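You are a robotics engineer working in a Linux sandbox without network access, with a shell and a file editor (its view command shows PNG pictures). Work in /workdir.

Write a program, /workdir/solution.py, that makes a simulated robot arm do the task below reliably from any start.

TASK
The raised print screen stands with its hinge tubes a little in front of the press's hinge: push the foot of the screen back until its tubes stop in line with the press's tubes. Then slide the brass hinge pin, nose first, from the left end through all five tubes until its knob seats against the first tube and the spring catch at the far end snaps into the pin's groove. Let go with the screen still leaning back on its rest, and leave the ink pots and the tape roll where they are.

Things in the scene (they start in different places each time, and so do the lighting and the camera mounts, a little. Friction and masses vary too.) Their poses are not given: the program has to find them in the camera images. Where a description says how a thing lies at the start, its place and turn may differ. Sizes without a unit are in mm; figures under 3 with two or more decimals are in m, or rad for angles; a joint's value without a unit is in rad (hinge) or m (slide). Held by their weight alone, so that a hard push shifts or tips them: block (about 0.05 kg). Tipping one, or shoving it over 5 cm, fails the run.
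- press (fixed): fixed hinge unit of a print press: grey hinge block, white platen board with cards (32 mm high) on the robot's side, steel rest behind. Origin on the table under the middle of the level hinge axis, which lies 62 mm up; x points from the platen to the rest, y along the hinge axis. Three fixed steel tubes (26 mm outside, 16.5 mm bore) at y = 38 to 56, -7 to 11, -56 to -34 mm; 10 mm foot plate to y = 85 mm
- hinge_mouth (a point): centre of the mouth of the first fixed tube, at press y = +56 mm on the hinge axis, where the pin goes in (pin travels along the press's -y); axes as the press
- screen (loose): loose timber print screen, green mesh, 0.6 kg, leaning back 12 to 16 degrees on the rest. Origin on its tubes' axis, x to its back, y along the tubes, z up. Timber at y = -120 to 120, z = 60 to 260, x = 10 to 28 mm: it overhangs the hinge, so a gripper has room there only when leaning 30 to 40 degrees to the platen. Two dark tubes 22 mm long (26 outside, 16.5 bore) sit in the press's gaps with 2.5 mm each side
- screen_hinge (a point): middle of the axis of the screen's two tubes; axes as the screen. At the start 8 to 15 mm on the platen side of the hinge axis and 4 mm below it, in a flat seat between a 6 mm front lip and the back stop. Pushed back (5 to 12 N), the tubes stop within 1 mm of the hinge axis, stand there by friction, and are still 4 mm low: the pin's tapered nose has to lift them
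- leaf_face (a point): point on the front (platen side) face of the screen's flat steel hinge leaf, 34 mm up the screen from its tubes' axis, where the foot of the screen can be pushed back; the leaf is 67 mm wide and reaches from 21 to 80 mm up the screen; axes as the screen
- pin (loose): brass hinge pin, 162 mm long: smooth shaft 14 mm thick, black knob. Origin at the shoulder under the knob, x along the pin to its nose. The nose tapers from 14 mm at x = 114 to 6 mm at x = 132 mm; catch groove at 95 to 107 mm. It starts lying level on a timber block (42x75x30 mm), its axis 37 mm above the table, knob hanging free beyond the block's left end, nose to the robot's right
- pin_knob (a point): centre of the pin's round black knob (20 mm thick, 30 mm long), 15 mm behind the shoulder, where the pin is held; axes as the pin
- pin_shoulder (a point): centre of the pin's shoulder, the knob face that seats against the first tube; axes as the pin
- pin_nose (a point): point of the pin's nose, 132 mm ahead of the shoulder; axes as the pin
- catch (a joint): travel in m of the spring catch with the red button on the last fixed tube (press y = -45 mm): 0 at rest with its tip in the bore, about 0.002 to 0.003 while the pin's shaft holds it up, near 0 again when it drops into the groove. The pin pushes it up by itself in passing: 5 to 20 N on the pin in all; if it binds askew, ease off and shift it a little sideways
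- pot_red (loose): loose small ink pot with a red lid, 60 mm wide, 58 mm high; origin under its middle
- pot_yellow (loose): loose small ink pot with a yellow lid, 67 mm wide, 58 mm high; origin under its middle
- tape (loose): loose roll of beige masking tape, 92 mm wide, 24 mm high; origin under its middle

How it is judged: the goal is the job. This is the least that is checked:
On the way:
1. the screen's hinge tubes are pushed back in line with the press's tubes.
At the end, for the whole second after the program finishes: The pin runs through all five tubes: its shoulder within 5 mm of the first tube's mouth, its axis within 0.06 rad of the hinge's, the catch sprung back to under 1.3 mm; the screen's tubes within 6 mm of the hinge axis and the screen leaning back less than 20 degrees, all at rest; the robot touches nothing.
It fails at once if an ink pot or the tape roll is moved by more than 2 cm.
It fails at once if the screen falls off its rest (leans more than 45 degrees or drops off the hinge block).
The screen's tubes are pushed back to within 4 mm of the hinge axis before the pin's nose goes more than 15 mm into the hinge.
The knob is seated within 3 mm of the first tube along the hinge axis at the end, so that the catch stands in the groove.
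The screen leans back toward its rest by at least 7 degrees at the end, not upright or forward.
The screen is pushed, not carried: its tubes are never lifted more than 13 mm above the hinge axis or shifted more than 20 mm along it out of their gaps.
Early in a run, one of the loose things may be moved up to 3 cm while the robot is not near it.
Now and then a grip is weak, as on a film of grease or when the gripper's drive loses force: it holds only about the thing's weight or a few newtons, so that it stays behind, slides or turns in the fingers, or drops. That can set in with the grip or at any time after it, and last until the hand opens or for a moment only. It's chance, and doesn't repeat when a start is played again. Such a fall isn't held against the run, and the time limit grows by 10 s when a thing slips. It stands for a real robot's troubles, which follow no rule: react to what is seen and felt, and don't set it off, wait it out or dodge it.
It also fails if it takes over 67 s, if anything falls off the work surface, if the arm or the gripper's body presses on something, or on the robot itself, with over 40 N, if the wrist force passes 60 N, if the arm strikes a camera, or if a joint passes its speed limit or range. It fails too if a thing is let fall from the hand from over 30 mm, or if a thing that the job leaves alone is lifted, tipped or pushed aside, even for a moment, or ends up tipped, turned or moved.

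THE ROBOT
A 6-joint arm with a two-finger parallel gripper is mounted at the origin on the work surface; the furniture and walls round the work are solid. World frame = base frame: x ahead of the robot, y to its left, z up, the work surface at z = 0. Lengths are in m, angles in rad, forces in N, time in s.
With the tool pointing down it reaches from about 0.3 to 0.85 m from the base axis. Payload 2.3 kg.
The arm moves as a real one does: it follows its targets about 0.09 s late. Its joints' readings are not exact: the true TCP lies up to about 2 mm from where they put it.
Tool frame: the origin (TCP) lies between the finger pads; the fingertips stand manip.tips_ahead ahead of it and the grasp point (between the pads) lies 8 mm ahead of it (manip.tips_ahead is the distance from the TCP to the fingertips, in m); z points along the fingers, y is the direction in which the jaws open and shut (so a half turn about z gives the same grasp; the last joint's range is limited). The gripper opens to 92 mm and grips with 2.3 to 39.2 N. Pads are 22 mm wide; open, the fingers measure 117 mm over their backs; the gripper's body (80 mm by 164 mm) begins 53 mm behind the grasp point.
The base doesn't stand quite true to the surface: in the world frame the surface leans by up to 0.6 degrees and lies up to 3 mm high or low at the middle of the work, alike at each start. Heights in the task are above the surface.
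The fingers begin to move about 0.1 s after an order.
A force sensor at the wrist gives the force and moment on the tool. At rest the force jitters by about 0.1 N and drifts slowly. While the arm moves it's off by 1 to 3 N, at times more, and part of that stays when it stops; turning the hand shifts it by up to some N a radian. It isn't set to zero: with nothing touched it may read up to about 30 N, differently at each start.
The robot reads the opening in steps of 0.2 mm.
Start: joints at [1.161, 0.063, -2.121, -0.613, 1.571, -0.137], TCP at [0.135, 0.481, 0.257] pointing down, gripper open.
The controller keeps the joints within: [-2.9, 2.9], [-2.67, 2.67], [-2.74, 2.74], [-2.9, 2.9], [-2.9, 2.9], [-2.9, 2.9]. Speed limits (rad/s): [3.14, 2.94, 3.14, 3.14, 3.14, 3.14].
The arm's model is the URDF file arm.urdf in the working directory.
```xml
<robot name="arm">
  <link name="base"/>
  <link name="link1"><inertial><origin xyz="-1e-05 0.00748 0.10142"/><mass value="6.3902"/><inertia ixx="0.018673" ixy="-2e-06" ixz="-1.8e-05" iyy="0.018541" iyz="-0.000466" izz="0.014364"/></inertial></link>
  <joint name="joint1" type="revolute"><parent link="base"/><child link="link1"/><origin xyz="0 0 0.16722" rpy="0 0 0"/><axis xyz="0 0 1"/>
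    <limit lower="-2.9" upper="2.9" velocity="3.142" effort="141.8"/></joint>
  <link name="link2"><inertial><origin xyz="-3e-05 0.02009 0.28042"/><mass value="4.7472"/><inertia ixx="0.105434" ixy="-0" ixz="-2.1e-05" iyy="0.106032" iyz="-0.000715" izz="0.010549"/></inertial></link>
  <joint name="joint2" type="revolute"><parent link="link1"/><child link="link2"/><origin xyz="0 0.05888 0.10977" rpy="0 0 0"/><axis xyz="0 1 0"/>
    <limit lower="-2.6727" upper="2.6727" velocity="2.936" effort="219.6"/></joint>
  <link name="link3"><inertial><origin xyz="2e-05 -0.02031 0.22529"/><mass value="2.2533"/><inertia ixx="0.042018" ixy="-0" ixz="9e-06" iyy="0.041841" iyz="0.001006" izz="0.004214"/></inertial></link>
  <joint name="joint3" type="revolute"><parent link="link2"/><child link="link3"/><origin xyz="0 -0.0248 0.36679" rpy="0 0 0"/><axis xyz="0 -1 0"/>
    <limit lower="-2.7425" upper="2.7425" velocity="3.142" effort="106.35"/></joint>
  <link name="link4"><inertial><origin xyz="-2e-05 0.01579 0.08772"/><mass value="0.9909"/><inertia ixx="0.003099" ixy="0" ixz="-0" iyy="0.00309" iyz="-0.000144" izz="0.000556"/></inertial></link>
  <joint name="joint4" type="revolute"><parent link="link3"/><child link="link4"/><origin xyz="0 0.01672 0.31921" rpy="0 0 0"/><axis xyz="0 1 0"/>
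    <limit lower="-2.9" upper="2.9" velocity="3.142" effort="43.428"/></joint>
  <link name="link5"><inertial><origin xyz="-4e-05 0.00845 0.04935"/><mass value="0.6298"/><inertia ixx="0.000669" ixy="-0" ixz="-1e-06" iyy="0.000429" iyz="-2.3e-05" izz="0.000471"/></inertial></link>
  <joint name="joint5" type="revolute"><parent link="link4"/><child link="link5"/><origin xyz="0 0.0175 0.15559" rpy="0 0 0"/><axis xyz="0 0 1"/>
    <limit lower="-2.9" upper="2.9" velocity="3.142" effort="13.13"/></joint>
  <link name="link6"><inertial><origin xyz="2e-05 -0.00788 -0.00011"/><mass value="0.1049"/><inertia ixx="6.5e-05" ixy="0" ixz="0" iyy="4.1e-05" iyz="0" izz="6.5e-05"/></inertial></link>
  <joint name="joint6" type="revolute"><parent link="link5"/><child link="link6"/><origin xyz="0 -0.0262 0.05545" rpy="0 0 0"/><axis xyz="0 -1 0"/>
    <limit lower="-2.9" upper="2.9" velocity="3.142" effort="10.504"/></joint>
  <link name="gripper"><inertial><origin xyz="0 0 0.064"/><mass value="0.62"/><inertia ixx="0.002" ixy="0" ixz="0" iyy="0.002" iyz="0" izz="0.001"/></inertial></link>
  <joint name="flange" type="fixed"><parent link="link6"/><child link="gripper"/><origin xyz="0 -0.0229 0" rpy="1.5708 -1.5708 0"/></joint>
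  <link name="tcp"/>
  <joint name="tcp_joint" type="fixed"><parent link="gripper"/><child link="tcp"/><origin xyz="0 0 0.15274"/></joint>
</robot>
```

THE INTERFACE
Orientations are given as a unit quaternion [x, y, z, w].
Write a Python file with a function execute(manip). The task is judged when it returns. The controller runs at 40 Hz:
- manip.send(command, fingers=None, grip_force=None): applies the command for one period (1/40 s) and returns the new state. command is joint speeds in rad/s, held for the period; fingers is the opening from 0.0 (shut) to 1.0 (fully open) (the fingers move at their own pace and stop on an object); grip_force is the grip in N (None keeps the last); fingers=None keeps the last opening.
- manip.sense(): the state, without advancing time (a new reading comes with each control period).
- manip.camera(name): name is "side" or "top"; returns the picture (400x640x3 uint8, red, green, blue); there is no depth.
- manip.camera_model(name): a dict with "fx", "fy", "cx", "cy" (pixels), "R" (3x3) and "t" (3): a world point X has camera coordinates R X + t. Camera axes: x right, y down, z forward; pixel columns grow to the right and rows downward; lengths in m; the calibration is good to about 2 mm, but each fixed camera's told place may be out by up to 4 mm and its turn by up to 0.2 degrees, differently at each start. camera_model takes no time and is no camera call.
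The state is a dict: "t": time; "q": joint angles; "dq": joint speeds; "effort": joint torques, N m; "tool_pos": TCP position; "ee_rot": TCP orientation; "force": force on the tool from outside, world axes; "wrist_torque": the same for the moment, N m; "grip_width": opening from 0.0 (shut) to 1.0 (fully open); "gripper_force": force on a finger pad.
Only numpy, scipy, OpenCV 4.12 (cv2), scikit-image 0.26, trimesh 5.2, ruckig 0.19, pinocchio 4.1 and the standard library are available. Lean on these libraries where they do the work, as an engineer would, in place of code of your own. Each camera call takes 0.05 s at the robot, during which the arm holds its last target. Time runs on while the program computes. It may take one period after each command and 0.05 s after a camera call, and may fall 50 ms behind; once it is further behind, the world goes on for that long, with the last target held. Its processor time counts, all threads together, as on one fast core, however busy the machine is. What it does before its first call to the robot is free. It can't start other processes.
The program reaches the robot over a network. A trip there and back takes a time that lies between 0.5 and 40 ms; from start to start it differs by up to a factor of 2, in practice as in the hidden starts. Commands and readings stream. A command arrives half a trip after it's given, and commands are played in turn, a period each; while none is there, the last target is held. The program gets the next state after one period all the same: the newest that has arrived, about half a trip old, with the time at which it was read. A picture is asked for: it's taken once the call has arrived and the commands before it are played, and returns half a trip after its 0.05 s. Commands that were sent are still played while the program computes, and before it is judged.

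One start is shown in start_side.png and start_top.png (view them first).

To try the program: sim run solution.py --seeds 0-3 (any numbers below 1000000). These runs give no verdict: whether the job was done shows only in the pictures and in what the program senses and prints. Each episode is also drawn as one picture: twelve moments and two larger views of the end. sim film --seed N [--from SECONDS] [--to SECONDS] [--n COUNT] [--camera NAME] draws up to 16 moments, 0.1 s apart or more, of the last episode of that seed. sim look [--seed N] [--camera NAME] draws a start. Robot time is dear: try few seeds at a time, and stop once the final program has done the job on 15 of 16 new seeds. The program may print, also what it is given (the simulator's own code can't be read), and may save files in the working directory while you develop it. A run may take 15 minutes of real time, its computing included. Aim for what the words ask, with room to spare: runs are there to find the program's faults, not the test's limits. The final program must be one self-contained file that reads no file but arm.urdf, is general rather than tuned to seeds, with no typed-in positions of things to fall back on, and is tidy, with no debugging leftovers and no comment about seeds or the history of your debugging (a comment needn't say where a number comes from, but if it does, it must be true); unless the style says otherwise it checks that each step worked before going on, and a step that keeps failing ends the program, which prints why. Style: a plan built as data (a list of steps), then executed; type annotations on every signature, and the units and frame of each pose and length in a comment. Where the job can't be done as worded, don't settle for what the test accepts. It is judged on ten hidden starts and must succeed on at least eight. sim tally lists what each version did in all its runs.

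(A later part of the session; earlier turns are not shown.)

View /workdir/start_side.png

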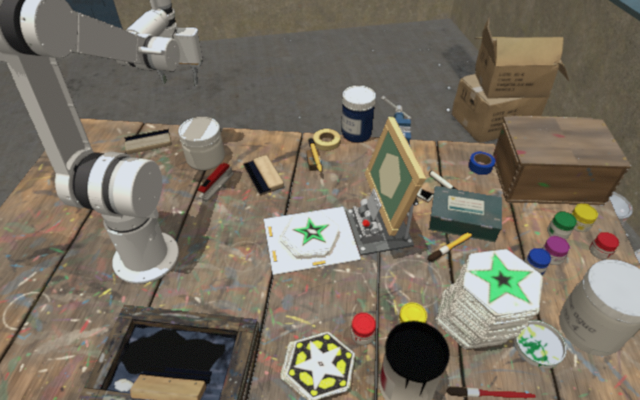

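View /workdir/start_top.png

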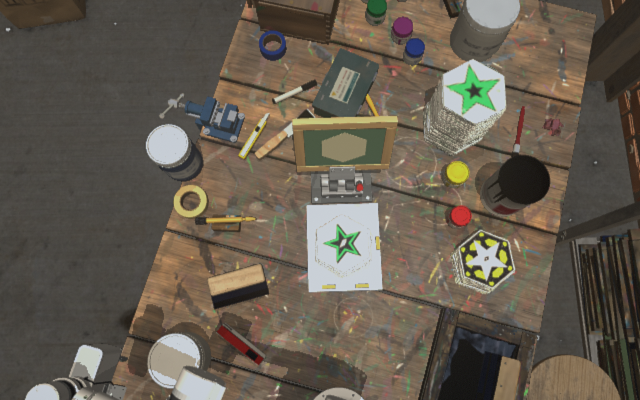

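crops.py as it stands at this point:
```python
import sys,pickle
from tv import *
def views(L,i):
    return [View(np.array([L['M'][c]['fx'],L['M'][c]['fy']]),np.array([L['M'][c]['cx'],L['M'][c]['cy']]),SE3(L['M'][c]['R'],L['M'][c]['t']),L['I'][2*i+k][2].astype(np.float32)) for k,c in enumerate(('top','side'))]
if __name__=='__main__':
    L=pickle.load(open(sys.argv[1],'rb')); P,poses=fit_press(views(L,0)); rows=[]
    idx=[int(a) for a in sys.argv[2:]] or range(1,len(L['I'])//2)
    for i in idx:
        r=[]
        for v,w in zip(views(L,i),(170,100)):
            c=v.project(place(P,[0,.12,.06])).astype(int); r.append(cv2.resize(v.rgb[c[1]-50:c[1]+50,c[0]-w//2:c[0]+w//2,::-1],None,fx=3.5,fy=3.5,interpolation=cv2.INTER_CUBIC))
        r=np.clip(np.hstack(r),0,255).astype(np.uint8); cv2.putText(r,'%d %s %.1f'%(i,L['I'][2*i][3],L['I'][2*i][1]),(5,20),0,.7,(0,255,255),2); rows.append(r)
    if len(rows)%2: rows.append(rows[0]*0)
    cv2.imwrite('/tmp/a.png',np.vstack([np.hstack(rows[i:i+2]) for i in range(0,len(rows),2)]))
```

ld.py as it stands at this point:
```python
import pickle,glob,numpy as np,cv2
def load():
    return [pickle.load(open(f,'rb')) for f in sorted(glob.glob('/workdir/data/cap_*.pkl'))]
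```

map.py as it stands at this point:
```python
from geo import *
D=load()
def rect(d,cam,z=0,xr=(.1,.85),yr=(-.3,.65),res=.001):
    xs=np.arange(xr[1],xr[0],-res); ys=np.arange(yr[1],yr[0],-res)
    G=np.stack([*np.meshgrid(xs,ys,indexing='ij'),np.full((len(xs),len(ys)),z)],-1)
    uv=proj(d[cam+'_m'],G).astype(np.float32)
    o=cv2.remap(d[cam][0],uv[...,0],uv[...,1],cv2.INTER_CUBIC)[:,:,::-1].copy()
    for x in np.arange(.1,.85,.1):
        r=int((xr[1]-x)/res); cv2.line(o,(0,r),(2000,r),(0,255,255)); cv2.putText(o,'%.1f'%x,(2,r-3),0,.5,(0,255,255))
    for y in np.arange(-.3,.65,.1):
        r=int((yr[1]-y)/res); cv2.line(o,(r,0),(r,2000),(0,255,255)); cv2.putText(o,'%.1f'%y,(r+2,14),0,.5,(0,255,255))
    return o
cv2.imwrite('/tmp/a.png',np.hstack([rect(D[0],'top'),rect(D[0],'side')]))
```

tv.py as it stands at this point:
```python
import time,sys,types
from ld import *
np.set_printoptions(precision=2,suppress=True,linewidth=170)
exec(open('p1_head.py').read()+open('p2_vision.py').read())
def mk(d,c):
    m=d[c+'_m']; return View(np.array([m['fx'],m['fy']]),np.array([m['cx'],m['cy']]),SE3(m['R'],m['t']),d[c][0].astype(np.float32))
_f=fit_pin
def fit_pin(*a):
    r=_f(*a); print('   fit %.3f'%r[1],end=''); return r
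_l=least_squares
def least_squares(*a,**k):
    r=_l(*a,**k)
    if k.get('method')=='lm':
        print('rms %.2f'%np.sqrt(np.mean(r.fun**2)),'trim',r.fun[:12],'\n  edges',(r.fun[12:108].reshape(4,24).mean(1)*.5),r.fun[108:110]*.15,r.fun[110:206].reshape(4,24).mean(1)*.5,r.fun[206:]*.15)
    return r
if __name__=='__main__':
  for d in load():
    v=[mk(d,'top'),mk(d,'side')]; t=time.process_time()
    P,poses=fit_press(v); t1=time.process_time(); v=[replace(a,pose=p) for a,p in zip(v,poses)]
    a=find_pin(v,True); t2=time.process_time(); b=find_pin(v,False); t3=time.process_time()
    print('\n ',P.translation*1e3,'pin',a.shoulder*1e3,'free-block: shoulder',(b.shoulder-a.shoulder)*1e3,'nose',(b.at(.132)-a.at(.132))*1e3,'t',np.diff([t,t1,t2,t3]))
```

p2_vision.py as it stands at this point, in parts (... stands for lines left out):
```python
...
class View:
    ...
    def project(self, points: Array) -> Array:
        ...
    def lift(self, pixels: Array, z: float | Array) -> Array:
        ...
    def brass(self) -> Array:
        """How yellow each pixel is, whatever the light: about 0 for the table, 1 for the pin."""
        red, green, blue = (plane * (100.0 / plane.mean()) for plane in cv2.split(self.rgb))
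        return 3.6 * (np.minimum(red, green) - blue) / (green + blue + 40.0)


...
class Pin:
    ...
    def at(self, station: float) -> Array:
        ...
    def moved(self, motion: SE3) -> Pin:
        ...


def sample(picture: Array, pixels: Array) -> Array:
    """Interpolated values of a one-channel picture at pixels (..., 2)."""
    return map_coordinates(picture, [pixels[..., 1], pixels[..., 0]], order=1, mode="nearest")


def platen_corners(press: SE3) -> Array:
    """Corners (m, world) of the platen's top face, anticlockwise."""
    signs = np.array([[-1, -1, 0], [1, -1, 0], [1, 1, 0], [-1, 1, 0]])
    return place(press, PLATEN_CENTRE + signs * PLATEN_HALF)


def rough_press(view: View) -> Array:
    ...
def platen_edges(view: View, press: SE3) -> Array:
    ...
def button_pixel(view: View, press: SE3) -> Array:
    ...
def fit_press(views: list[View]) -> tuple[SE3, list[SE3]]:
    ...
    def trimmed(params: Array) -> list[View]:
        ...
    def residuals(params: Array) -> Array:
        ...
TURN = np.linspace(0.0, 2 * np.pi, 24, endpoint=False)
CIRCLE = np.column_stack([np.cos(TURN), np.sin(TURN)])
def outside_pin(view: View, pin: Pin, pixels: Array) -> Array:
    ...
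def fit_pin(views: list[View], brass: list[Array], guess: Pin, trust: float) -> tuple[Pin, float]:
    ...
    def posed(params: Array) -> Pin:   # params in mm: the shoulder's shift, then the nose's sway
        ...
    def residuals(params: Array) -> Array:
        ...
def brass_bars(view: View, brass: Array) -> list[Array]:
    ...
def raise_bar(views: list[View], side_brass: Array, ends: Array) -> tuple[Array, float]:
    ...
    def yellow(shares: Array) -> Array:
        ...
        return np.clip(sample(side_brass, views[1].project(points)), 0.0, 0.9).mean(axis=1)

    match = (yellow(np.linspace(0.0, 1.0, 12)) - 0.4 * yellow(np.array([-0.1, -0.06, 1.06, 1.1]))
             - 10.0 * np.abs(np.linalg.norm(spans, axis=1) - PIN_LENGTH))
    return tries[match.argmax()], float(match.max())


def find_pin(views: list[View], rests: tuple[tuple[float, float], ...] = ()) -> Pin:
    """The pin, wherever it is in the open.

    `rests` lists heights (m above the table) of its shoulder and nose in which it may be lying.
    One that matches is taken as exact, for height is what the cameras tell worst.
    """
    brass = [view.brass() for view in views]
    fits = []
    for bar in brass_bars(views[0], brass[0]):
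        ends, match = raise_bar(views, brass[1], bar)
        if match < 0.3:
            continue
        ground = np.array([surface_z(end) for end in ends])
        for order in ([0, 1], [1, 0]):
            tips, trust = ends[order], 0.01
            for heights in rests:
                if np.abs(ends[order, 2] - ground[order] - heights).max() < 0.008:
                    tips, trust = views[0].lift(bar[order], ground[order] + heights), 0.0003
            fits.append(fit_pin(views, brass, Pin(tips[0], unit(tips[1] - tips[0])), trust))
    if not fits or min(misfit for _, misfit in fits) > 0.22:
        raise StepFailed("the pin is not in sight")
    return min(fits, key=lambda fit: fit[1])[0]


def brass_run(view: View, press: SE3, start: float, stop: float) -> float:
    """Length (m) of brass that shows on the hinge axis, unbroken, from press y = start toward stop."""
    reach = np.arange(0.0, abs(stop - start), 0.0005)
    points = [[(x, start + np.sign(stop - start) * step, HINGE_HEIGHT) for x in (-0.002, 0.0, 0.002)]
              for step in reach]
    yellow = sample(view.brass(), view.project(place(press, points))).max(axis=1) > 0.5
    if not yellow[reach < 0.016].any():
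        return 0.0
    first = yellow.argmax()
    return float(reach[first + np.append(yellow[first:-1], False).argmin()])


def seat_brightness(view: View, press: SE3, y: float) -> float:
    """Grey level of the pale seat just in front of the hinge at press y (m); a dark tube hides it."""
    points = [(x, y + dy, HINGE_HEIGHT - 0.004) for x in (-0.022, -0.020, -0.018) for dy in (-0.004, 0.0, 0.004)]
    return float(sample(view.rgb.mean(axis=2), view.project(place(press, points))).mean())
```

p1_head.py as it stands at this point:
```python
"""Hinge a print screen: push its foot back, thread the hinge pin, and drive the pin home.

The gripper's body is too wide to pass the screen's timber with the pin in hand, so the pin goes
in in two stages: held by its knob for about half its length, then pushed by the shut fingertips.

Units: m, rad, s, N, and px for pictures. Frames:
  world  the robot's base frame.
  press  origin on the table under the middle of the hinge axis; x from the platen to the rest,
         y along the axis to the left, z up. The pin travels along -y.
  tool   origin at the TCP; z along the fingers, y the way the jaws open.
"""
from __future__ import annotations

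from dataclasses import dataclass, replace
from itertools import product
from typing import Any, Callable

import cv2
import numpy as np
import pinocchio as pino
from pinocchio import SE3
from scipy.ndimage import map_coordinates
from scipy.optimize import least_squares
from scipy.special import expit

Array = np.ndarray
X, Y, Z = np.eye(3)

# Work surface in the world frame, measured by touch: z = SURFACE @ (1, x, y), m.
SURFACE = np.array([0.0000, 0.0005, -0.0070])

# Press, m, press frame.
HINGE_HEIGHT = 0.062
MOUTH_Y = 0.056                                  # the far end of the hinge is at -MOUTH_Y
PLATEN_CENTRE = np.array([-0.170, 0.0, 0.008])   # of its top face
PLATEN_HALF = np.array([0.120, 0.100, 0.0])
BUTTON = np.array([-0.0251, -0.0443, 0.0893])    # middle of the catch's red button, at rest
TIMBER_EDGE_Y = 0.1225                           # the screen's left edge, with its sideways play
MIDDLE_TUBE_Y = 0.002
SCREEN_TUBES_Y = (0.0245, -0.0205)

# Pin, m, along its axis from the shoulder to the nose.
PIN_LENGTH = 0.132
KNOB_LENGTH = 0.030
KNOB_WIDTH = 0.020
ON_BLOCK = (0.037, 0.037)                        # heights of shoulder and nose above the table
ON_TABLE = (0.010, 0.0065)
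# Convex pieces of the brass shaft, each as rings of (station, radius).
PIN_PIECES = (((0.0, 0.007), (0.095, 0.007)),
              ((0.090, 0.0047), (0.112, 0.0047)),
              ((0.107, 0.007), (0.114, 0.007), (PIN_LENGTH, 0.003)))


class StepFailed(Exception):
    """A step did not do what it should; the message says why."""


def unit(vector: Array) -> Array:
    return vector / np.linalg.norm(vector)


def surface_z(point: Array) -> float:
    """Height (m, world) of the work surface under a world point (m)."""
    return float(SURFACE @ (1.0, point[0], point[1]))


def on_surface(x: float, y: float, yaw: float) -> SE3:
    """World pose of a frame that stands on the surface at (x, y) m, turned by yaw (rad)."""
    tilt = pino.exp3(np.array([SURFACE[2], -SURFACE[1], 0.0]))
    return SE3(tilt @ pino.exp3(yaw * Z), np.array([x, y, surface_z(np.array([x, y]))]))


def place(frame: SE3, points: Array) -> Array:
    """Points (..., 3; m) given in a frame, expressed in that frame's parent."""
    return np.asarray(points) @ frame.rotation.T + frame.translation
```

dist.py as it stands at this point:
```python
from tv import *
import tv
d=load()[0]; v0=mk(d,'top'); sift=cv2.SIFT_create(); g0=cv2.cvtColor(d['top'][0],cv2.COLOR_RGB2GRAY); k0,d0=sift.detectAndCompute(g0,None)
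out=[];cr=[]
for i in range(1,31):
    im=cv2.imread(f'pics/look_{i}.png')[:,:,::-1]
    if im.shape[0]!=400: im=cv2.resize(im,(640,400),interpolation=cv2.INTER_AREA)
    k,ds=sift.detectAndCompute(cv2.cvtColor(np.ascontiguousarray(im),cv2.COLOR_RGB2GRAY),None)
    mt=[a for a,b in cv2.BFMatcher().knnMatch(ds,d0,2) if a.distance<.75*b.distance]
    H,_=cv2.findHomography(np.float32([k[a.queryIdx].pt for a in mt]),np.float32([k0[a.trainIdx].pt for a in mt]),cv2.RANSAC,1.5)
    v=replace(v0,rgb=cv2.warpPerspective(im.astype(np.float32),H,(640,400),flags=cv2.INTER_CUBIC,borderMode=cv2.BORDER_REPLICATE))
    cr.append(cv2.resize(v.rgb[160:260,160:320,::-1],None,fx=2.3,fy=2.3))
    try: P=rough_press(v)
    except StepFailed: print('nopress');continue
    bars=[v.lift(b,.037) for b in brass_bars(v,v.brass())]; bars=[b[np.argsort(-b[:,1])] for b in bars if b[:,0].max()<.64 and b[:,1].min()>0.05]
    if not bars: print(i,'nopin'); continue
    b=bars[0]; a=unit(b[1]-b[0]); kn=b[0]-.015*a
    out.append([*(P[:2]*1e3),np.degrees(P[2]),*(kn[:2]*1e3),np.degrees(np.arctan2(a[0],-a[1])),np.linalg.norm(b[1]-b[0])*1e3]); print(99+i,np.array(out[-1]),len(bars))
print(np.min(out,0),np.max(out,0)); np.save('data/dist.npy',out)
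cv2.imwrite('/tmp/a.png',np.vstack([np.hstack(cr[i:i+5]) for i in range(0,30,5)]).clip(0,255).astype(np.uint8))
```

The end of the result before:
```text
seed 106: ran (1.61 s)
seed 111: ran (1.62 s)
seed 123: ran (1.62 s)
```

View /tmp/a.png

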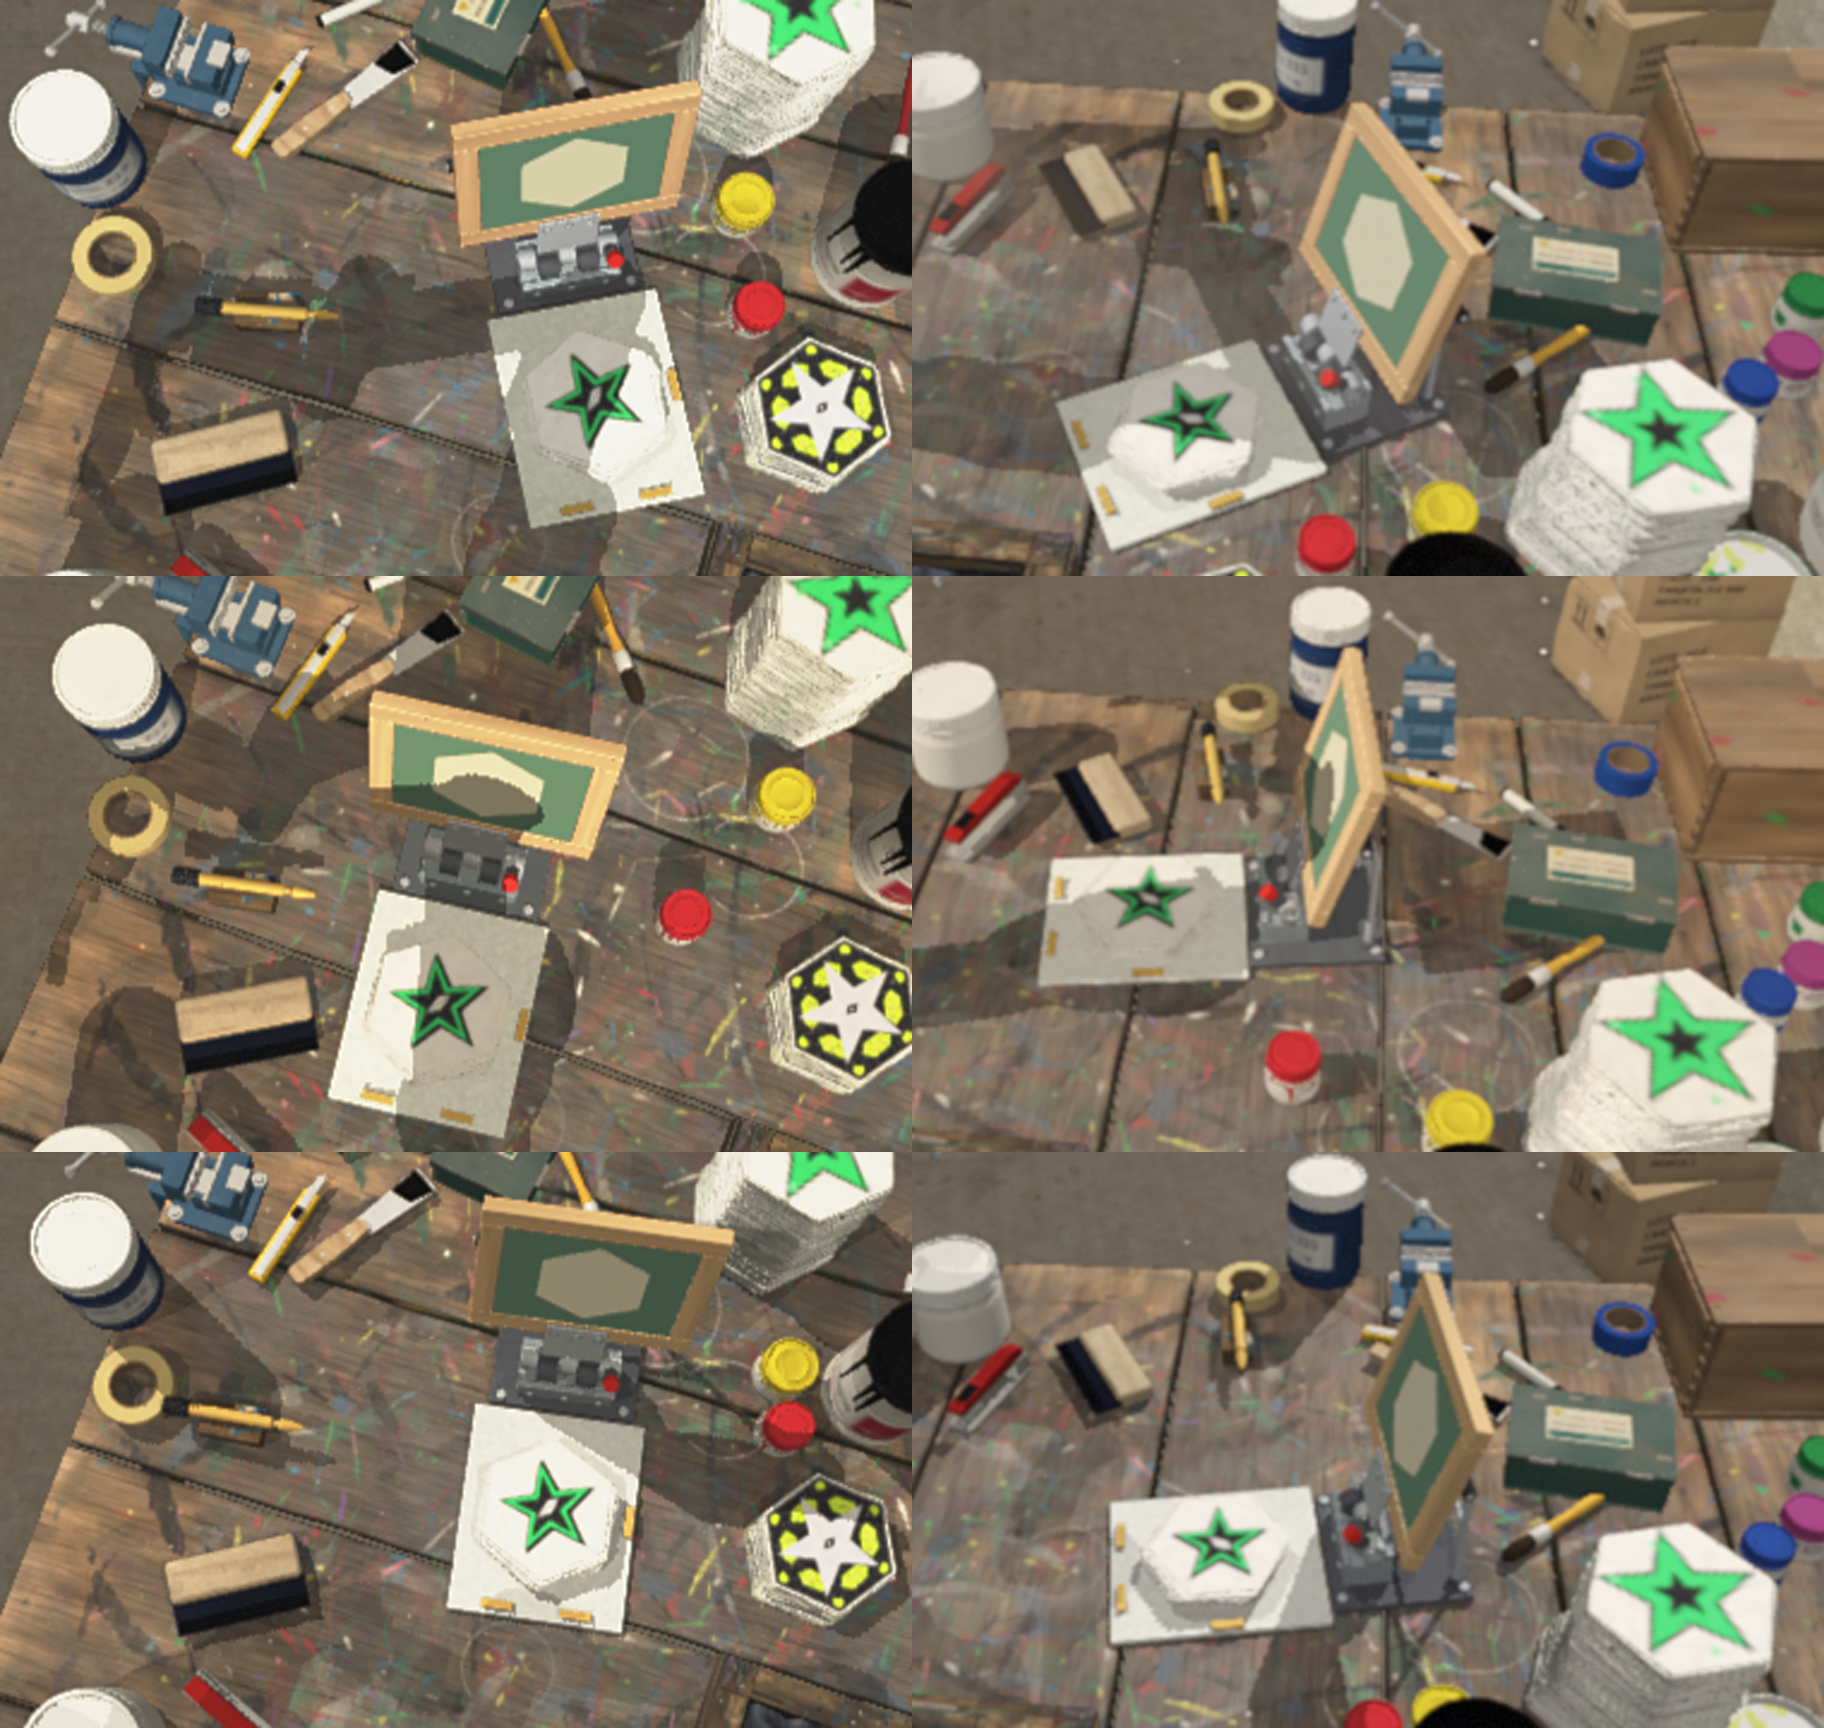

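```bash
cd /workdir; cat > caps.py <<'E'
from crops import *
exec(open('p3_arm.py').read())
mdl=pino.buildModelFromUrdf('arm.urdf');dat=mdl.createData();TCP=mdl.getFrameId('tcp')
def spheres(q):
    pino.framesForwardKinematics(mdl,dat,q); M=dat.oMi; T=dat.oMf[TCP]; out=[]
    def cap(F,a,b,r,n=12):
        for s in np.linspace(0,1,n): out.append([*place(F,np.array(a)*(1-s)+np.array(b)*s),r])
    cap(M[2],(0,.02,0),(0,.02,.367),.04); cap(M[3],(0,.075,0),(0,0,0),.066); cap(M[3],(0,-.02,0),(0,-.02,.319),.028,24)
    cap(M[4],(0,-.075,0),(0,.01,0),.037); cap(M[4],(0,.0175,0),(0,.0175,.2),.036); cap(M[6],(0,.06,0),(0,-.02,0),.033)
    for z in(-.065,-.09,-.11,-.13): cap(T,(0,-.062,z),(0,.062,z),.025)
    cap(T,(-.03,0,-.075),(-.045,0,-.075),.017,2)
    return np.array(out)
def hidden(S,eye,pts):
    "smallest gap (m) between sight lines and the arm"
    d=eye-pts; d/=np.linalg.norm(d,axis=1)[:,None]; w=S[None,:,:3]-pts[:,None]; t=np.clip((w*d[:,None]).sum(2),0,None)
    return (np.linalg.norm(w-t[...,None]*d[:,None],axis=2)-S[:,3]).min()
if __name__=='__main__':
  rows=[]
  for f,i in(('data/run_1799218567.421.pk',2),('data/run_1799218248.053.pk',4),('data/run_1799218248.053.pk',8)):
    L=pickle.load(open(f,'rb')); r=[]
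    for v in views(L,i):
        o=v.rgb[...,::-1].astype(np.uint8).copy(); m=np.zeros((400,640),np.uint8)
        for s in spheres(L['I'][2*i][4]): cv2.circle(m,tuple(np.round(v.project(s[:3])).astype(int).tolist()),int(round(s[3]*v.focal[0]/place(v.pose,s[:3])[2])),1,-1)
        cv2.drawContours(o,cv2.findContours(m,cv2.RETR_LIST,1)[0],-1,(0,0,255)); r.append(o)
    rows.append(np.hstack(r))
  cv2.imwrite('/tmp/a.png',np.vstack(rows))
E
python3 caps.py >/dev/null
```

View /tmp/a.png

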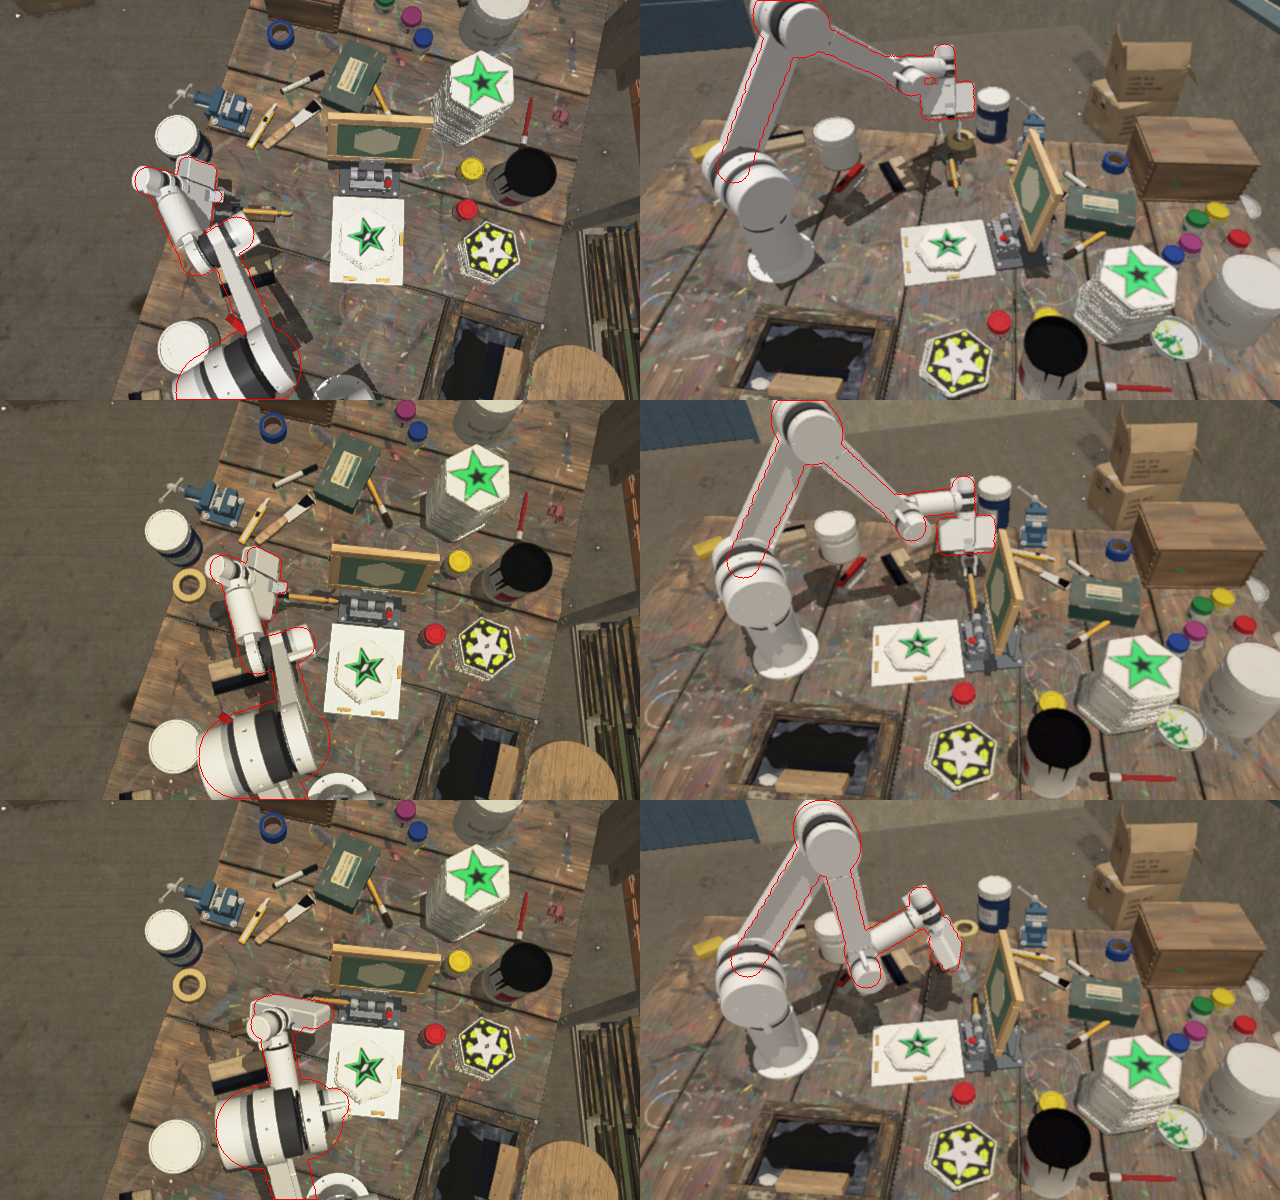

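```bash
cd /workdir; sed -i 's/cap(M\[4\],(0,-.075,0),(0,.01,0),.037)/cap(M[4],(0,-.075,0),(0,.01,0),.045)/' caps.py; cat > occ.py <<'E'
from caps import *
class M:
    def sense(s): return {'q':np.array([1.161, 0.063, -2.121, -0.613, 1.571, -0.137])}
A=Arm(M()); rng=np.random.default_rng(0); eyes=np.array([[.26,.045,1.375],[.312,-.872,1.028]])
def hand(F,al,be,p):
    R=pino.exp3(-np.radians(al)*Y)@pino.exp3(-np.radians(be)*X)@np.array([[0,-1,0],[-1,0,0],[0,0,-1.]])
    return F*SE3(R,np.array(p)-R@[0,0,.012])
def ev(name,gen,**k):
    G=[];Q=[];bad=0
    for _ in range(200):
        T,pts=gen(**k)
        try: q=A.inverse(T,np.array([.4,.7,-1.9,-1,1.3,2.]))
        except StepFailed: bad+=1; continue
        S=spheres(q); G.append([hidden(S,e+rng.uniform(-.015,.015,3),pts) for e in eyes]); Q.append(q)
    G=np.array(G)*1e3; print(name,k,'unreach',bad,'top min/5%',G[:,0].min().round(),np.percentile(G[:,0],5).round(),'side',G[:,1].min().round(),'qmax',np.abs(Q).max(0)[2:])
def line(F,ys,z): return place(F,[[0,y,z] for y in np.linspace(*ys,10)])
def pinF(): return on_surface(rng.uniform(.43,.58),rng.uniform(.2,.39),np.radians(rng.uniform(-24,22)))
def prF(): return on_surface(rng.uniform(.5,.645),rng.uniform(-.16,.04),np.radians(rng.uniform(-13,13)))
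def hov(al,be,h,back,dx=0):
    F=pinF(); return hand(F,al,be,[dx,back,.04+h]),line(F,(0,-.147),.037)
def aim(al,be,gap):
    F=prF(); return hand(F,al,be,[0,.056+gap+.147,.065]),line(F,(.056+gap,.056+gap+.132),.062)
for al,be,h,b,dx in[(0,15,.07,.03,0),(20,15,.07,.03,0),(30,15,.07,.03,0),(20,15,.07,.05,-.03),(25,15,.07,.05,-.03),(25,15,.07,.07,-.02),(15,0,.07,.07,-.03)]: ev('hover',hov,al=al,be=be,h=h,back=b,dx=dx)
def lift(al,be):
    F=pinF(); return hand(F,al,be,[0,0,.055]),line(F,(-.015,-.147),.052)
for al in(0,10,20): ev('lift',lift,al=al,be=15)
for al in(0,10,15,20): ev('aim',aim,al=al,be=15,gap=.035)
E
python3 occ.py
```

```text
hover {'al': 0, 'be': 15, 'h': 0.07, 'back': 0.03, 'dx': 0} unreach 0 top min/5% -39.0 -28.0 side 114.0 qmax [2.23 1.02 1.43 2.63]
hover {'al': 20, 'be': 15, 'h': 0.07, 'back': 0.03, 'dx': 0} unreach 0 top min/5% 18.0 31.0 side 104.0 qmax [2.4  1.84 1.29 2.71]
hover {'al': 30, 'be': 15, 'h': 0.07, 'back': 0.03, 'dx': 0} unreach 0 top min/5% 31.0 37.0 side 101.0 qmax [2.47 2.25 1.28 2.86]
hover {'al': 20, 'be': 15, 'h': 0.07, 'back': 0.05, 'dx': -0.03} unreach 0 top min/5% 36.0 52.0 side 127.0 qmax [2.51 1.92 1.27 2.86]
hover {'al': 25, 'be': 15, 'h': 0.07, 'back': 0.05, 'dx': -0.03} unreach 0 top min/5% 52.0 56.0 side 126.0 qmax [2.56 2.18 1.27 2.79]
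hover {'al': 25, 'be': 15, 'h': 0.07, 'back': 0.07, 'dx': -0.02} unreach 1 top min/5% 40.0 54.0 side 139.0 qmax [2.46 1.98 1.25 2.87]
hover {'al': 15, 'be': 0, 'h': 0.07, 'back': 0.07, 'dx': -0.03} unreach 0 top min/5% 32.0 46.0 side 129.0 qmax [2.45 1.72 1.55 2.7 ]
lift {'al': 0, 'be': 15} unreach 0 top min/5% -30.0 -11.0 side 54.0 qmax [2.32 1.33 1.43 2.61]
lift {'al': 10, 'be': 15} unreach 0 top min/5% 0.0 15.0 side 53.0 qmax [2.33 1.66 1.3  2.7 ]
lift {'al': 20, 'be': 15} unreach 0 top min/5% 13.0 16.0 side 51.0 qmax [2.4  2.04 1.3  2.75]
aim {'al': 0, 'be': 15, 'gap': 0.035} unreach 0 top min/5% 8.0 11.0 side 53.0 qmax [2.36 1.36 1.35 2.2 ]
aim {'al': 10, 'be': 15, 'gap': 0.035} unreach 0 top min/5% 8.0 11.0 side 52.0 qmax [2.46 1.82 1.32 2.22]
aim {'al': 15, 'be': 15, 'gap': 0.035} unreach 0 top min/5% 9.0 11.0 side 52.0 qmax [2.42 1.94 1.32 2.26]
aim {'al': 20, 'be': 15, 'gap': 0.035} unreach 0 top min/5% 9.0 11.0 side 51.0 qmax [2.47 2.19 1.34 2.26]
```

```bash
cd /workdir; python3 - <<'E'
s=open('p2_vision.py').read()
a=s.index('def platen_corners'); b=s.index('TURN = ')
s=s[:a]+'''def platen_outline(view: View, press: SE3) -> tuple[Array, Array]:
    """Pixels (4, n, 2) along the edges of the platen's top face, and the edges' outward normals (4, 2)."""
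    corners = view.project(place(press, PLATEN_CENTRE + PLATEN_CORNERS))
    sides = np.roll(corners, -1, axis=0) - corners
    outward = sides[:, ::-1] * (-1, 1) / np.linalg.norm(sides, axis=1, keepdims=True)
    return corners[:, None] + np.linspace(0.1, 0.9, 24)[:, None] * sides[:, None], outward


def rough_press(view: View) -> Array:
    """Press (x m, y m, yaw rad; world): the small red spot that has the white platen before it."""
    spots = cv2.connectedComponentsWithStats((view.redness() > 0.3).astype(np.uint8))
    pale = np.log(view.rgb.min(axis=2) + 10.0)
    best, best_contrast = None, 0.25
    for area, pixel in zip(spots[2][:, cv2.CC_STAT_AREA], spots[3]):
        if not 20 < area < 130:
            continue
        button = view.lift(pixel, BUTTON[2])
        for yaw in np.radians(np.arange(-30.0, 30.1, 1.0)):
            guess = np.append((button - pino.exp3(yaw * Z) @ BUTTON)[:2], yaw)
            points, outward = platen_outline(view, on_surface(*guess))
            inner, outer = (sample(pale, points + step * outward[:, None]) for step in (-1.5, 1.5))
            contrast = np.clip(inner - outer, -0.7, 0.7).mean()
            if contrast > best_contrast:
                best, best_contrast = guess, contrast
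    if best is None:
        raise StepFailed("the press is not in sight")
    return best


def platen_edges(view: View, press: SE3) -> tuple[Array, Array]:
    """Pixels (4, n, 2) on the platen's edges, sought near `press`, and each edge's doubt (px)."""
    starts, outward = platen_outline(view, press)
    steps = np.arange(-6.0, 6.01, 0.25)
    lines = starts[:, :, None] + steps[:, None] * outward[:, None, None]
    fall = -np.gradient(sample(view.rgb.min(axis=2), lines), axis=2)
    near = np.abs(steps - steps[fall.mean(axis=1).argmax(axis=1)][:, None, None]) < 2.5
    weight = np.clip(fall - 0.3 * (fall * near).max(axis=2, keepdims=True), 1e-6, None) * near
    # Where the board's side face shows, the light decides whether its top or its foot is the edge.
    feet = platen_outline(view, press * SE3(np.eye(3), -PLATEN_CENTRE[2] * Z))[0]
    face = np.clip(np.sum((feet - starts).mean(axis=1) * outward, axis=1), 0.0, None)
    return starts + (weight @ steps / weight.sum(axis=2))[..., None] * outward[:, None], 0.5 + 3.0 * face


def button_pixel(view: View, press: SE3) -> Array:
    """Middle (px) of the catch's red button."""
    reach = np.arange(-9, 10)
    pixels = np.stack(np.meshgrid(reach, reach), -1) + np.round(view.project(place(press, BUTTON)))
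    redness = sample(view.rgb[..., 0] - view.rgb[..., 1:].max(axis=2), pixels)
    if redness.max() < 40:
        raise StepFailed("the catch's red button is not in sight")
    weight = np.clip(redness / redness.max() - 0.25, 0.0, 0.3)
    return np.tensordot(weight, pixels, 2) / weight.sum()


def fit_press(views: list[View]) -> tuple[SE3, list[SE3]]:
    """World pose of the press, and camera poses trimmed so that both views agree on it."""
    guess = rough_press(views[0])
    edges = [platen_edges(view, on_surface(*guess)) for view in views]
    buttons = [button_pixel(view, on_surface(*guess)) for view in views]
    spread = np.repeat([0.002, np.radians(0.1)], 3)   # of a camera's told place (m) and turn (rad)

    def trimmed(params: Array) -> list[View]:
        return [replace(view, pose=pino.exp6(trim * spread) * view.pose)
                for view, trim in zip(views, params[3:].reshape(-1, 6))]

    def residuals(params: Array) -> Array:
        press, parts = on_surface(*params[:3]), [params[3:]]
        for view, (edge, doubt), button in zip(trimmed(params), edges, buttons):
            points, outward = platen_outline(view, press)
            parts.append(np.einsum("enk,ek,e->en", edge - points, outward, 1 / doubt).ravel())
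            parts.append((view.project(place(press, BUTTON)) - button) / 0.2)
        return np.concatenate(parts)

    start = np.append(guess, np.zeros(6 * len(views)))
    fit = least_squares(residuals, start, loss="soft_l1", f_scale=1.5, x_scale="jac", ftol=1e-5)
    if np.median(np.abs(fit.fun)) > 1.0:
        raise StepFailed("the two cameras do not agree on the press")
    return on_surface(*fit.x[:3]), [view.pose for view in trimmed(fit.x)]


'''+s[b:]
s=s.replace('''        return 3.6 * (np.minimum(red, green) - blue) / (green + blue + 40.0)
''','''        return 3.4 * (np.minimum(red, green) - blue) / (green + blue + 25.0)

    def redness(self) -> Array:
        """How red each pixel is, whatever the light: under 0.2 for timber, over 0.5 for red paint."""
        red, green, blue = cv2.split(self.rgb)
        return (red - np.maximum(green, blue)) / (red + 40.0)
''')
a=s.index('def seat_brightness'); s=s[:a]
a=s.index('def find_pin'); b=s.index('def brass_run')
s=s[:a]+'''def shows_knob(view: View, pin: Pin) -> bool:
    """Whether the picture is black just behind the shoulder."""
    grey = view.rgb.mean(axis=2)
    knob, shaft = (sample(grey, view.project(np.array([pin.at(station) for station in stations])))
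                   for stations in ((-0.005, -0.008, -0.011), (0.03, 0.06, 0.09)))
    print('  knob %.2f' % (knob.min() / shaft.max()), end='')  #VDBG
    return knob.min() < 0.4 * shaft.max()


def find_pin(views: list[View], rests: tuple[tuple[float, float], ...] = ()) -> Pin:
    """The pin, wherever it is in the open.

    `rests` lists heights (m above the table) of its shoulder and nose in which it may be lying.
    One that matches is taken as exact, for height is what the cameras tell worst.
    """
    brass = [view.brass() for view in views]
    fits = []
    for bar in brass_bars(views[0], brass[0]):
        ends, match = raise_bar(views, brass[1], bar)
        ground = np.array([surface_z(end) for end in ends])
        for order in ([0, 1], [1, 0]):
            tips, trust = ends[order], 0.01
            for heights in rests:
                if np.abs(ends[order, 2] - ground[order] - heights).max() < 0.009:
                    tips, trust = views[0].lift(bar[order], ground[order] + heights), 0.0003
            guess = Pin(tips[0], unit(tips[1] - tips[0]))
            if match > 0.4 and shows_knob(views[0], guess):
                fits.append(fit_pin(views, brass, guess, trust))
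                print(' match %.2f misfit %.3f' % (match, fits[-1][1]), end='')  #VDBG
    if not fits or min(misfit for _, misfit in fits) > 0.2:
        raise StepFailed("the pin is not in sight")
    return min(fits, key=lambda fit: fit[1])[0]


'''+s[b:]+'''def hanging_pin(views: list[View], press: SE3) -> Pin | None:
    """The pin if it hangs by its nose from the first tube, knob down; otherwise None."""
    shown = brass_run(views[0], press, MOUTH_Y, 0.22)
    if not 0.06 < shown < PIN_LENGTH - 0.005:
        return None
    mouth, left = place(press, [0.0, MOUTH_Y, HINGE_HEIGHT]), place(press, [0.0, MOUTH_Y + shown, HINGE_HEIGHT])
    brass, shares = views[1].brass(), np.linspace(0.0, 0.7, 8)[:, None]
    best, best_match = None, 0.4
    for height in np.arange(0.01, HINGE_HEIGHT + 0.004, 0.001):
        shoulder = views[0].lift(views[0].project(left), height)
        pin = Pin(shoulder, unit(mouth - shoulder))
        on = sample(brass, views[1].project(shoulder + shares * (mouth - shoulder)))
        off = sample(brass, views[1].project(pin.at(-0.014)))
        match = np.clip(on, 0.0, 0.9).mean() - 0.2 * np.clip(off, 0.0, 0.9)
        if match > best_match:
            best, best_match = pin, match
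    return best


'''
s=s.replace("off = sample(brass, views[1].project(pin.at(-0.014)))","off = sample(brass, views[1].project(np.array([pin.at(-0.012), pin.at(-0.016)]))).mean()")
open('p2_vision.py','w').write(s)
s=open('p1_head.py').read()
s=s.replace("PLATEN_HALF = np.array([0.120, 0.100, 0.0])\n","PLATEN_CORNERS = np.array([[-1, -1, 0], [1, -1, 0], [1, 1, 0], [-1, 1, 0]]) * (0.120, 0.100, 0.0)\n")
s=s.replace("MIDDLE_TUBE_Y = 0.002\n","").replace("SCREEN_TUBES_Y = (0.0245, -0.0205)\n","")
open('p1_head.py','w').write(s)
E
cat > tv.py <<'E'
import time,sys,types
from ld import *
np.set_printoptions(precision=1,suppress=True,linewidth=170)
exec(open('p1_head.py').read()+open('p2_vision.py').read())
def mk(d,c):
    m=d[c+'_m']; return View(np.array([m['fx'],m['fy']]),np.array([m['cx'],m['cy']]),SE3(m['R'],m['t']),d[c][0].astype(np.float32))
if __name__=='__main__':
  _l=least_squares
  def least_squares(*a,**k):
    r=_l(*a,**k)
    if k.get('x_scale')=='jac': print('med %.2f'%np.median(abs(r.fun)),'trim',r.fun[:12],r.fun[108:110]*.2,r.fun[206:]*.2)
    return r
  for d in load():
    v=[mk(d,'top'),mk(d,'side')]; t=time.process_time()
    P,poses=fit_press(v); t1=time.process_time(); v=[replace(a,pose=p) for a,p in zip(v,poses)]
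    try: a=find_pin(v,(ON_BLOCK,ON_TABLE)); t2=time.process_time(); b=find_pin(v)
    except StepFailed as e: print(e); continue
    print('\n ',P.translation*1e3,np.degrees(pino.log3(P.rotation)[2]).round(2),'pin',a.shoulder*1e3,'free-block: shoulder',(b.shoulder-a.shoulder)*1e3,'nose',(b.at(.132)-a.at(.132))*1e3,'t',np.diff([t,t1,t2]))
E
OMP_NUM_THREADS=1 python3 tv.py; sed -i "s/print(99+i,np.array(out\[-1\]),len(bars))/print(99+i,np.array(out[-1]),len(bars),np.percentile(sample(v.brass(),v.project(np.linspace(b[0],b[1],30))),[10,50]).round(2).tolist())/" dist.py; python3 dist.py
```

```text
med 0.17 trim [-0.1 -0.4  1.   0.4 -0.6  0.  -0.5 -0.1 -0.4  0.5 -1.1  0.4] [-0.1  0.1] [-0.1 -0.3]
  knob 0.35 match 0.71 misfit 0.196  knob 0.20 match 0.71 misfit 0.107  knob 0.50  knob 1.15  knob 0.35 match 0.71 misfit 0.189  knob 0.20 match 0.71 misfit 0.107  knob 0.50  knob 1.15
  [ 609.4 -147.2    1.3] 0.19 pin [518.1 255.7  35.6] free-block: shoulder [-0.5 -0.2  2.4] nose [ 0.1 -0.2 -0.6] t [0.5 0.3]
med 0.20 trim [-0.2  0.2  1.  -0.3 -0.5 -0.3  0.1  0.  -0.2  0.4  0.   0.6] [-0.  0.] [-0.  -0.3]
  knob 0.25 match 0.72 misfit 0.105  knob 0.59  knob 0.50  knob 1.22  knob 0.25 match 0.72 misfit 0.105  knob 0.59  knob 0.50  knob 1.22
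  [612.3 -89.9   0.9] -3.6 pin [525.  262.   35.5] free-block: shoulder [-0.   0.1  0.2] nose [ 0.3  0.1 -2.1] t [0.4 0.2]
med 0.20 trim [-0.4 -0.1  0.5  0.1 -0.7  0.2 -0.1 -0.4 -1.2  1.6 -0.8  0.4] [-0.2  0.1] [-0.2 -0.5]
  knob 0.23 match 0.73 misfit 0.111  knob 0.32 match 0.73 misfit 0.184  knob 0.45  knob 1.32  knob 0.23 match 0.73 misfit 0.112  knob 0.32 match 0.73 misfit 0.181  knob 0.45  knob 1.32
  [608.2 -17.7   0.4] -9.44 pin [532.7 375.2  34.8] free-block: shoulder [-0.3 -0.4  2. ] nose [-0.1 -0.4 -0.1] t [0.4 0.3]
med 0.27 trim [-1.1  0.8  1.7 -0.9 -2.7  0.   0.7  0.  -1.6  0.6  0.1  0.7] [-0.1  0.1] [-0.2 -0.5]
  knob 0.66  knob 0.21 match 0.69 misfit 0.117  knob 0.48  knob 1.27  knob 0.66  knob 0.21 match 0.69 misfit 0.115  knob 0.48  knob 1.27
  [ 518.3 -103.7    1. ] -6.94 pin [465.1 294.1  35. ] free-block: shoulder [ 0.3  0.7 -2.1] nose [ 0.5  0.8 -2.7] t [0.4 0.2]
med 0.24 trim [-0.5  0.2  1.4  0.  -1.3  0.4  0.  -0.6 -2.3  1.6 -0.5  0.2] [-0.2 -0.1] [-0.1 -0.4]
  knob 0.29 match 0.78 misfit 0.137  knob 0.54  knob 0.43  knob 1.36  knob 0.29 match 0.78 misfit 0.138  knob 0.54  knob 0.43  knob 1.36
  [ 596.2 -140.     1.3] -5.02 pin [474.1 231.1  35.8] free-block: shoulder [-0.4 -0.4  2.5] nose [ 0.  -0.4 -0.5] t [0.4 0.2]
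med 0.24 trim [-0.4  0.3  0.4 -0.3 -0.7 -0.3  0.3 -0.6 -1.4  1.7  0.1  0.8] [-0. -0.] [-0.1 -0.5]
  knob 0.34 match 0.74 misfit 0.110  knob 0.55  knob 0.45  knob 1.34  knob 0.34 match 0.74 misfit 0.108  knob 0.55  knob 0.45  knob 1.34
  [543.9  -4.7   0.3] -1.09 pin [477.6 347.6  34.6] free-block: shoulder [ 0.2  0.6 -1.2] nose [ 0.3  0.6 -2.2] t [0.3 0.2]
med 0.19 trim [-0.7  0.7  1.8 -0.5 -1.5  0.3  0.5 -0.2 -1.4  0.8 -0.   0.2] [-0.1 -0.1] [-0.2 -0.4]
  knob 0.61  knob 0.26 match 0.75 misfit 0.141  knob 0.44  knob 1.12  knob 0.61  knob 0.26 match 0.75 misfit 0.141  knob 0.44  knob 1.12
  [ 608.1 -131.7    1.2] -9.78 pin [532.1 232.7  35.8] free-block: shoulder [-0.4 -0.6  2.1] nose [-0.3 -0.6  1.6] t [0.4 0.2]
med 0.18 trim [-0.5 -0.3  1.1  0.5 -0.8 -0.2 -0.3 -0.2 -1.2  0.7 -0.7  0.6] [-0.1 -0.1] [-0.1 -0.3]
  knob 0.26 match 0.68 misfit 0.123  knob 0.57  knob 0.44  knob 1.35  knob 0.26 match 0.68 misfit 0.122  knob 0.57  knob 0.44  knob 1.35
  [611.  -20.9   0.5] -6.34 pin [549.8 297.4  35.3] free-block: shoulder [-0.3 -0.3  1.6] nose [-0.1 -0.3  0.3] t [0.4 0.2]
med 0.18 trim [ 0.   0.4  1.4 -0.3 -0.5  0.4  0.1  0.1  0.2  0.1  0.2 -0.5] [-0.3 -0.1] [ 0.3 -0.2]
  knob 0.26 match 0.74 misfit 0.132  knob 0.42  knob 0.69  knob 1.27  knob 0.26 match 0.74 misfit 0.131  knob 0.42  knob 0.69  knob 1.27
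  [ 577.6 -128.2    1.2] 10.71 pin [519.3 261.8  35.5] free-block: shoulder [-0.4 -0.8  1.7] nose [-0.5 -0.8  2.4] t [0.4 0.2]
med 0.24 trim [-0.5  0.6  1.3 -0.4 -0.9  0.2  0.5 -0.4 -1.   1.8  0.2  0.3] [-0.2 -0.1] [-0.1 -0.5]
  knob 0.27 match 0.68 misfit 0.112  knob 0.60  knob 0.81  knob 0.45  knob 0.53  knob 1.25  knob 0.27 match 0.68 misfit 0.112  knob 0.60  knob 0.81  knob 0.46  knob 0.53  knob 1.25
  [547.5  11.4   0.2] -9.72 pin [509.8 319.2  35.1] free-block: shoulder [-0.3 -0.5  1.8] nose [-0.2 -0.5  0.8] t [0.4 0.2]
med 0.17 trim [-0.9  0.1  0.6 -0.2 -2.  -0.4  0.2 -0.1 -1.7  0.8 -0.   1.1] [-0.1  0. ] [-0.3 -0.6]
  knob 0.25 match 0.66 misfit 0.123  knob 0.66  knob 0.45  knob 1.26  knob 0.25 match 0.66 misfit 0.125  knob 0.66  knob 0.45  knob 1.26
  [ 606.8 -114.6    1.1] -7.42 pin [550.4 320.2  35.1] free-block: shoulder [-0.   0.2  0.4] nose [ 0.4  0.2 -2.1] t [0.4 0.2]
100 [ 597.6 -153.8   -6.   498.   279.6    3.8  130.9] 1 [0.75, 0.82]
101 [640.5  21.2  -3.  545.5 345.9  -2.5 131.7] 1 [0.87, 0.9]
102 [589.8 -10.7 -10.  508.3 329.4 -16.9 131.4] 1 [0.78, 0.82]
103 [615.2 -60.   -9.  571.3 322.5  -5.2 132.8] 1 [0.76, 0.84]
104 [575.4 -95.3  -5.  534.5 275.2  -9.7 133.5] 1 [0.86, 0.89]
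105 [550.1  32.1   0.  456.3 340.3   8.9 131.7] 1 [0.91, 0.94]
106 [ 582.9 -123.5   11.   526.5  280.5   -5.1  129.2] 1 [0.74, 0.86]
107 [ 606.1 -122.2    6.   500.8  279.7   -7.5  131.9] 1 [0.91, 0.92]
108 [579.4 -78.7  -3.  471.8 292.   -0.1 132.5] 1 [0.84, 0.86]
109 [582.6 -60.2  -5.  492.7 338.5  -8.7 132.3] 1 [0.81, 0.83]
110 [590.  -16.7   0.  463.7 353.2  -8.9 131.7] 1 [0.79, 0.82]
111 [547.7  19.   -9.  511.4 342.   -4.9 131.6] 1 [0.79, 0.84]
112 [628.8 -55.4 -11.  541.1 302.9  12.4 132.2] 1 [0.82, 0.84]
113 [ 606.8 -125.8    2.   504.9  299.     7.2  131.6] 1 [0.7, 0.83]
114 [ 591.3 -122.     5.   548.8  253.4  -15.9  131.2] 1 [0.8, 0.84]
115 [577.6 -90.9  -3.  526.  291.9 -17.3 131.7] 1 [0.71, 0.76]
116 [581.  -20.8  11.  520.8 316.1 -15.  132. ] 1 [0.82, 0.86]
117 [ 612.5 -151.3   -3.   493.2  263.4   -4.5  131.2] 1 [0.84, 0.87]
118 [ 586.4 -132.3   -6.   466.4  227.6   13.3  131.2] 1 [0.89, 0.91]
119 [575.5 -74.6   9.  537.1 310.5  -4.  131.8] 1 [0.85, 0.88]
120 [586.4 -15.9  -9.  540.3 350.9   2.1 131.2] 1 [0.88, 0.89]
121 [612.7  -5.3   2.  498.2 352.3   7.2 128.9] 1 [0.75, 0.79]
122 [ 588.4 -125.8    5.   481.8  239.1    6.3  131.4] 1 [0.75, 0.82]
123 [ 605.8 -112.1   -7.   554.1  335.3   -9.7  128.7] 1 [0.78, 0.81]
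124 [ 585.3 -116.8   -7.   506.3  231.1   18.8  130.1] 1 [0.8, 0.82]
125 [ 602.4 -135.1   -7.   478.9  209.5    5.4  131.1] 1 [0.76, 0.87]
126 [593.9 -90.9  11.  554.9 208.3 -18.1 131. ] 1 [0.86, 0.89]
127 [607.3 -52.3   8.  534.2 348.2   4.4 131.4] 1 [0.8, 0.82]
128 [627.  -21.2  -2.  548.9 351.2  -9.  133.5] 1 [0.87, 0.88]
129 [581.7 -93.9  11.  502.4 282.3 -11.5 131.4] 1 [0.84, 0.87]
[ 547.7 -153.8  -11.   456.3  208.3  -18.1  128.7] [640.5  32.1  11.  571.3 353.2  18.8 133.5]
```

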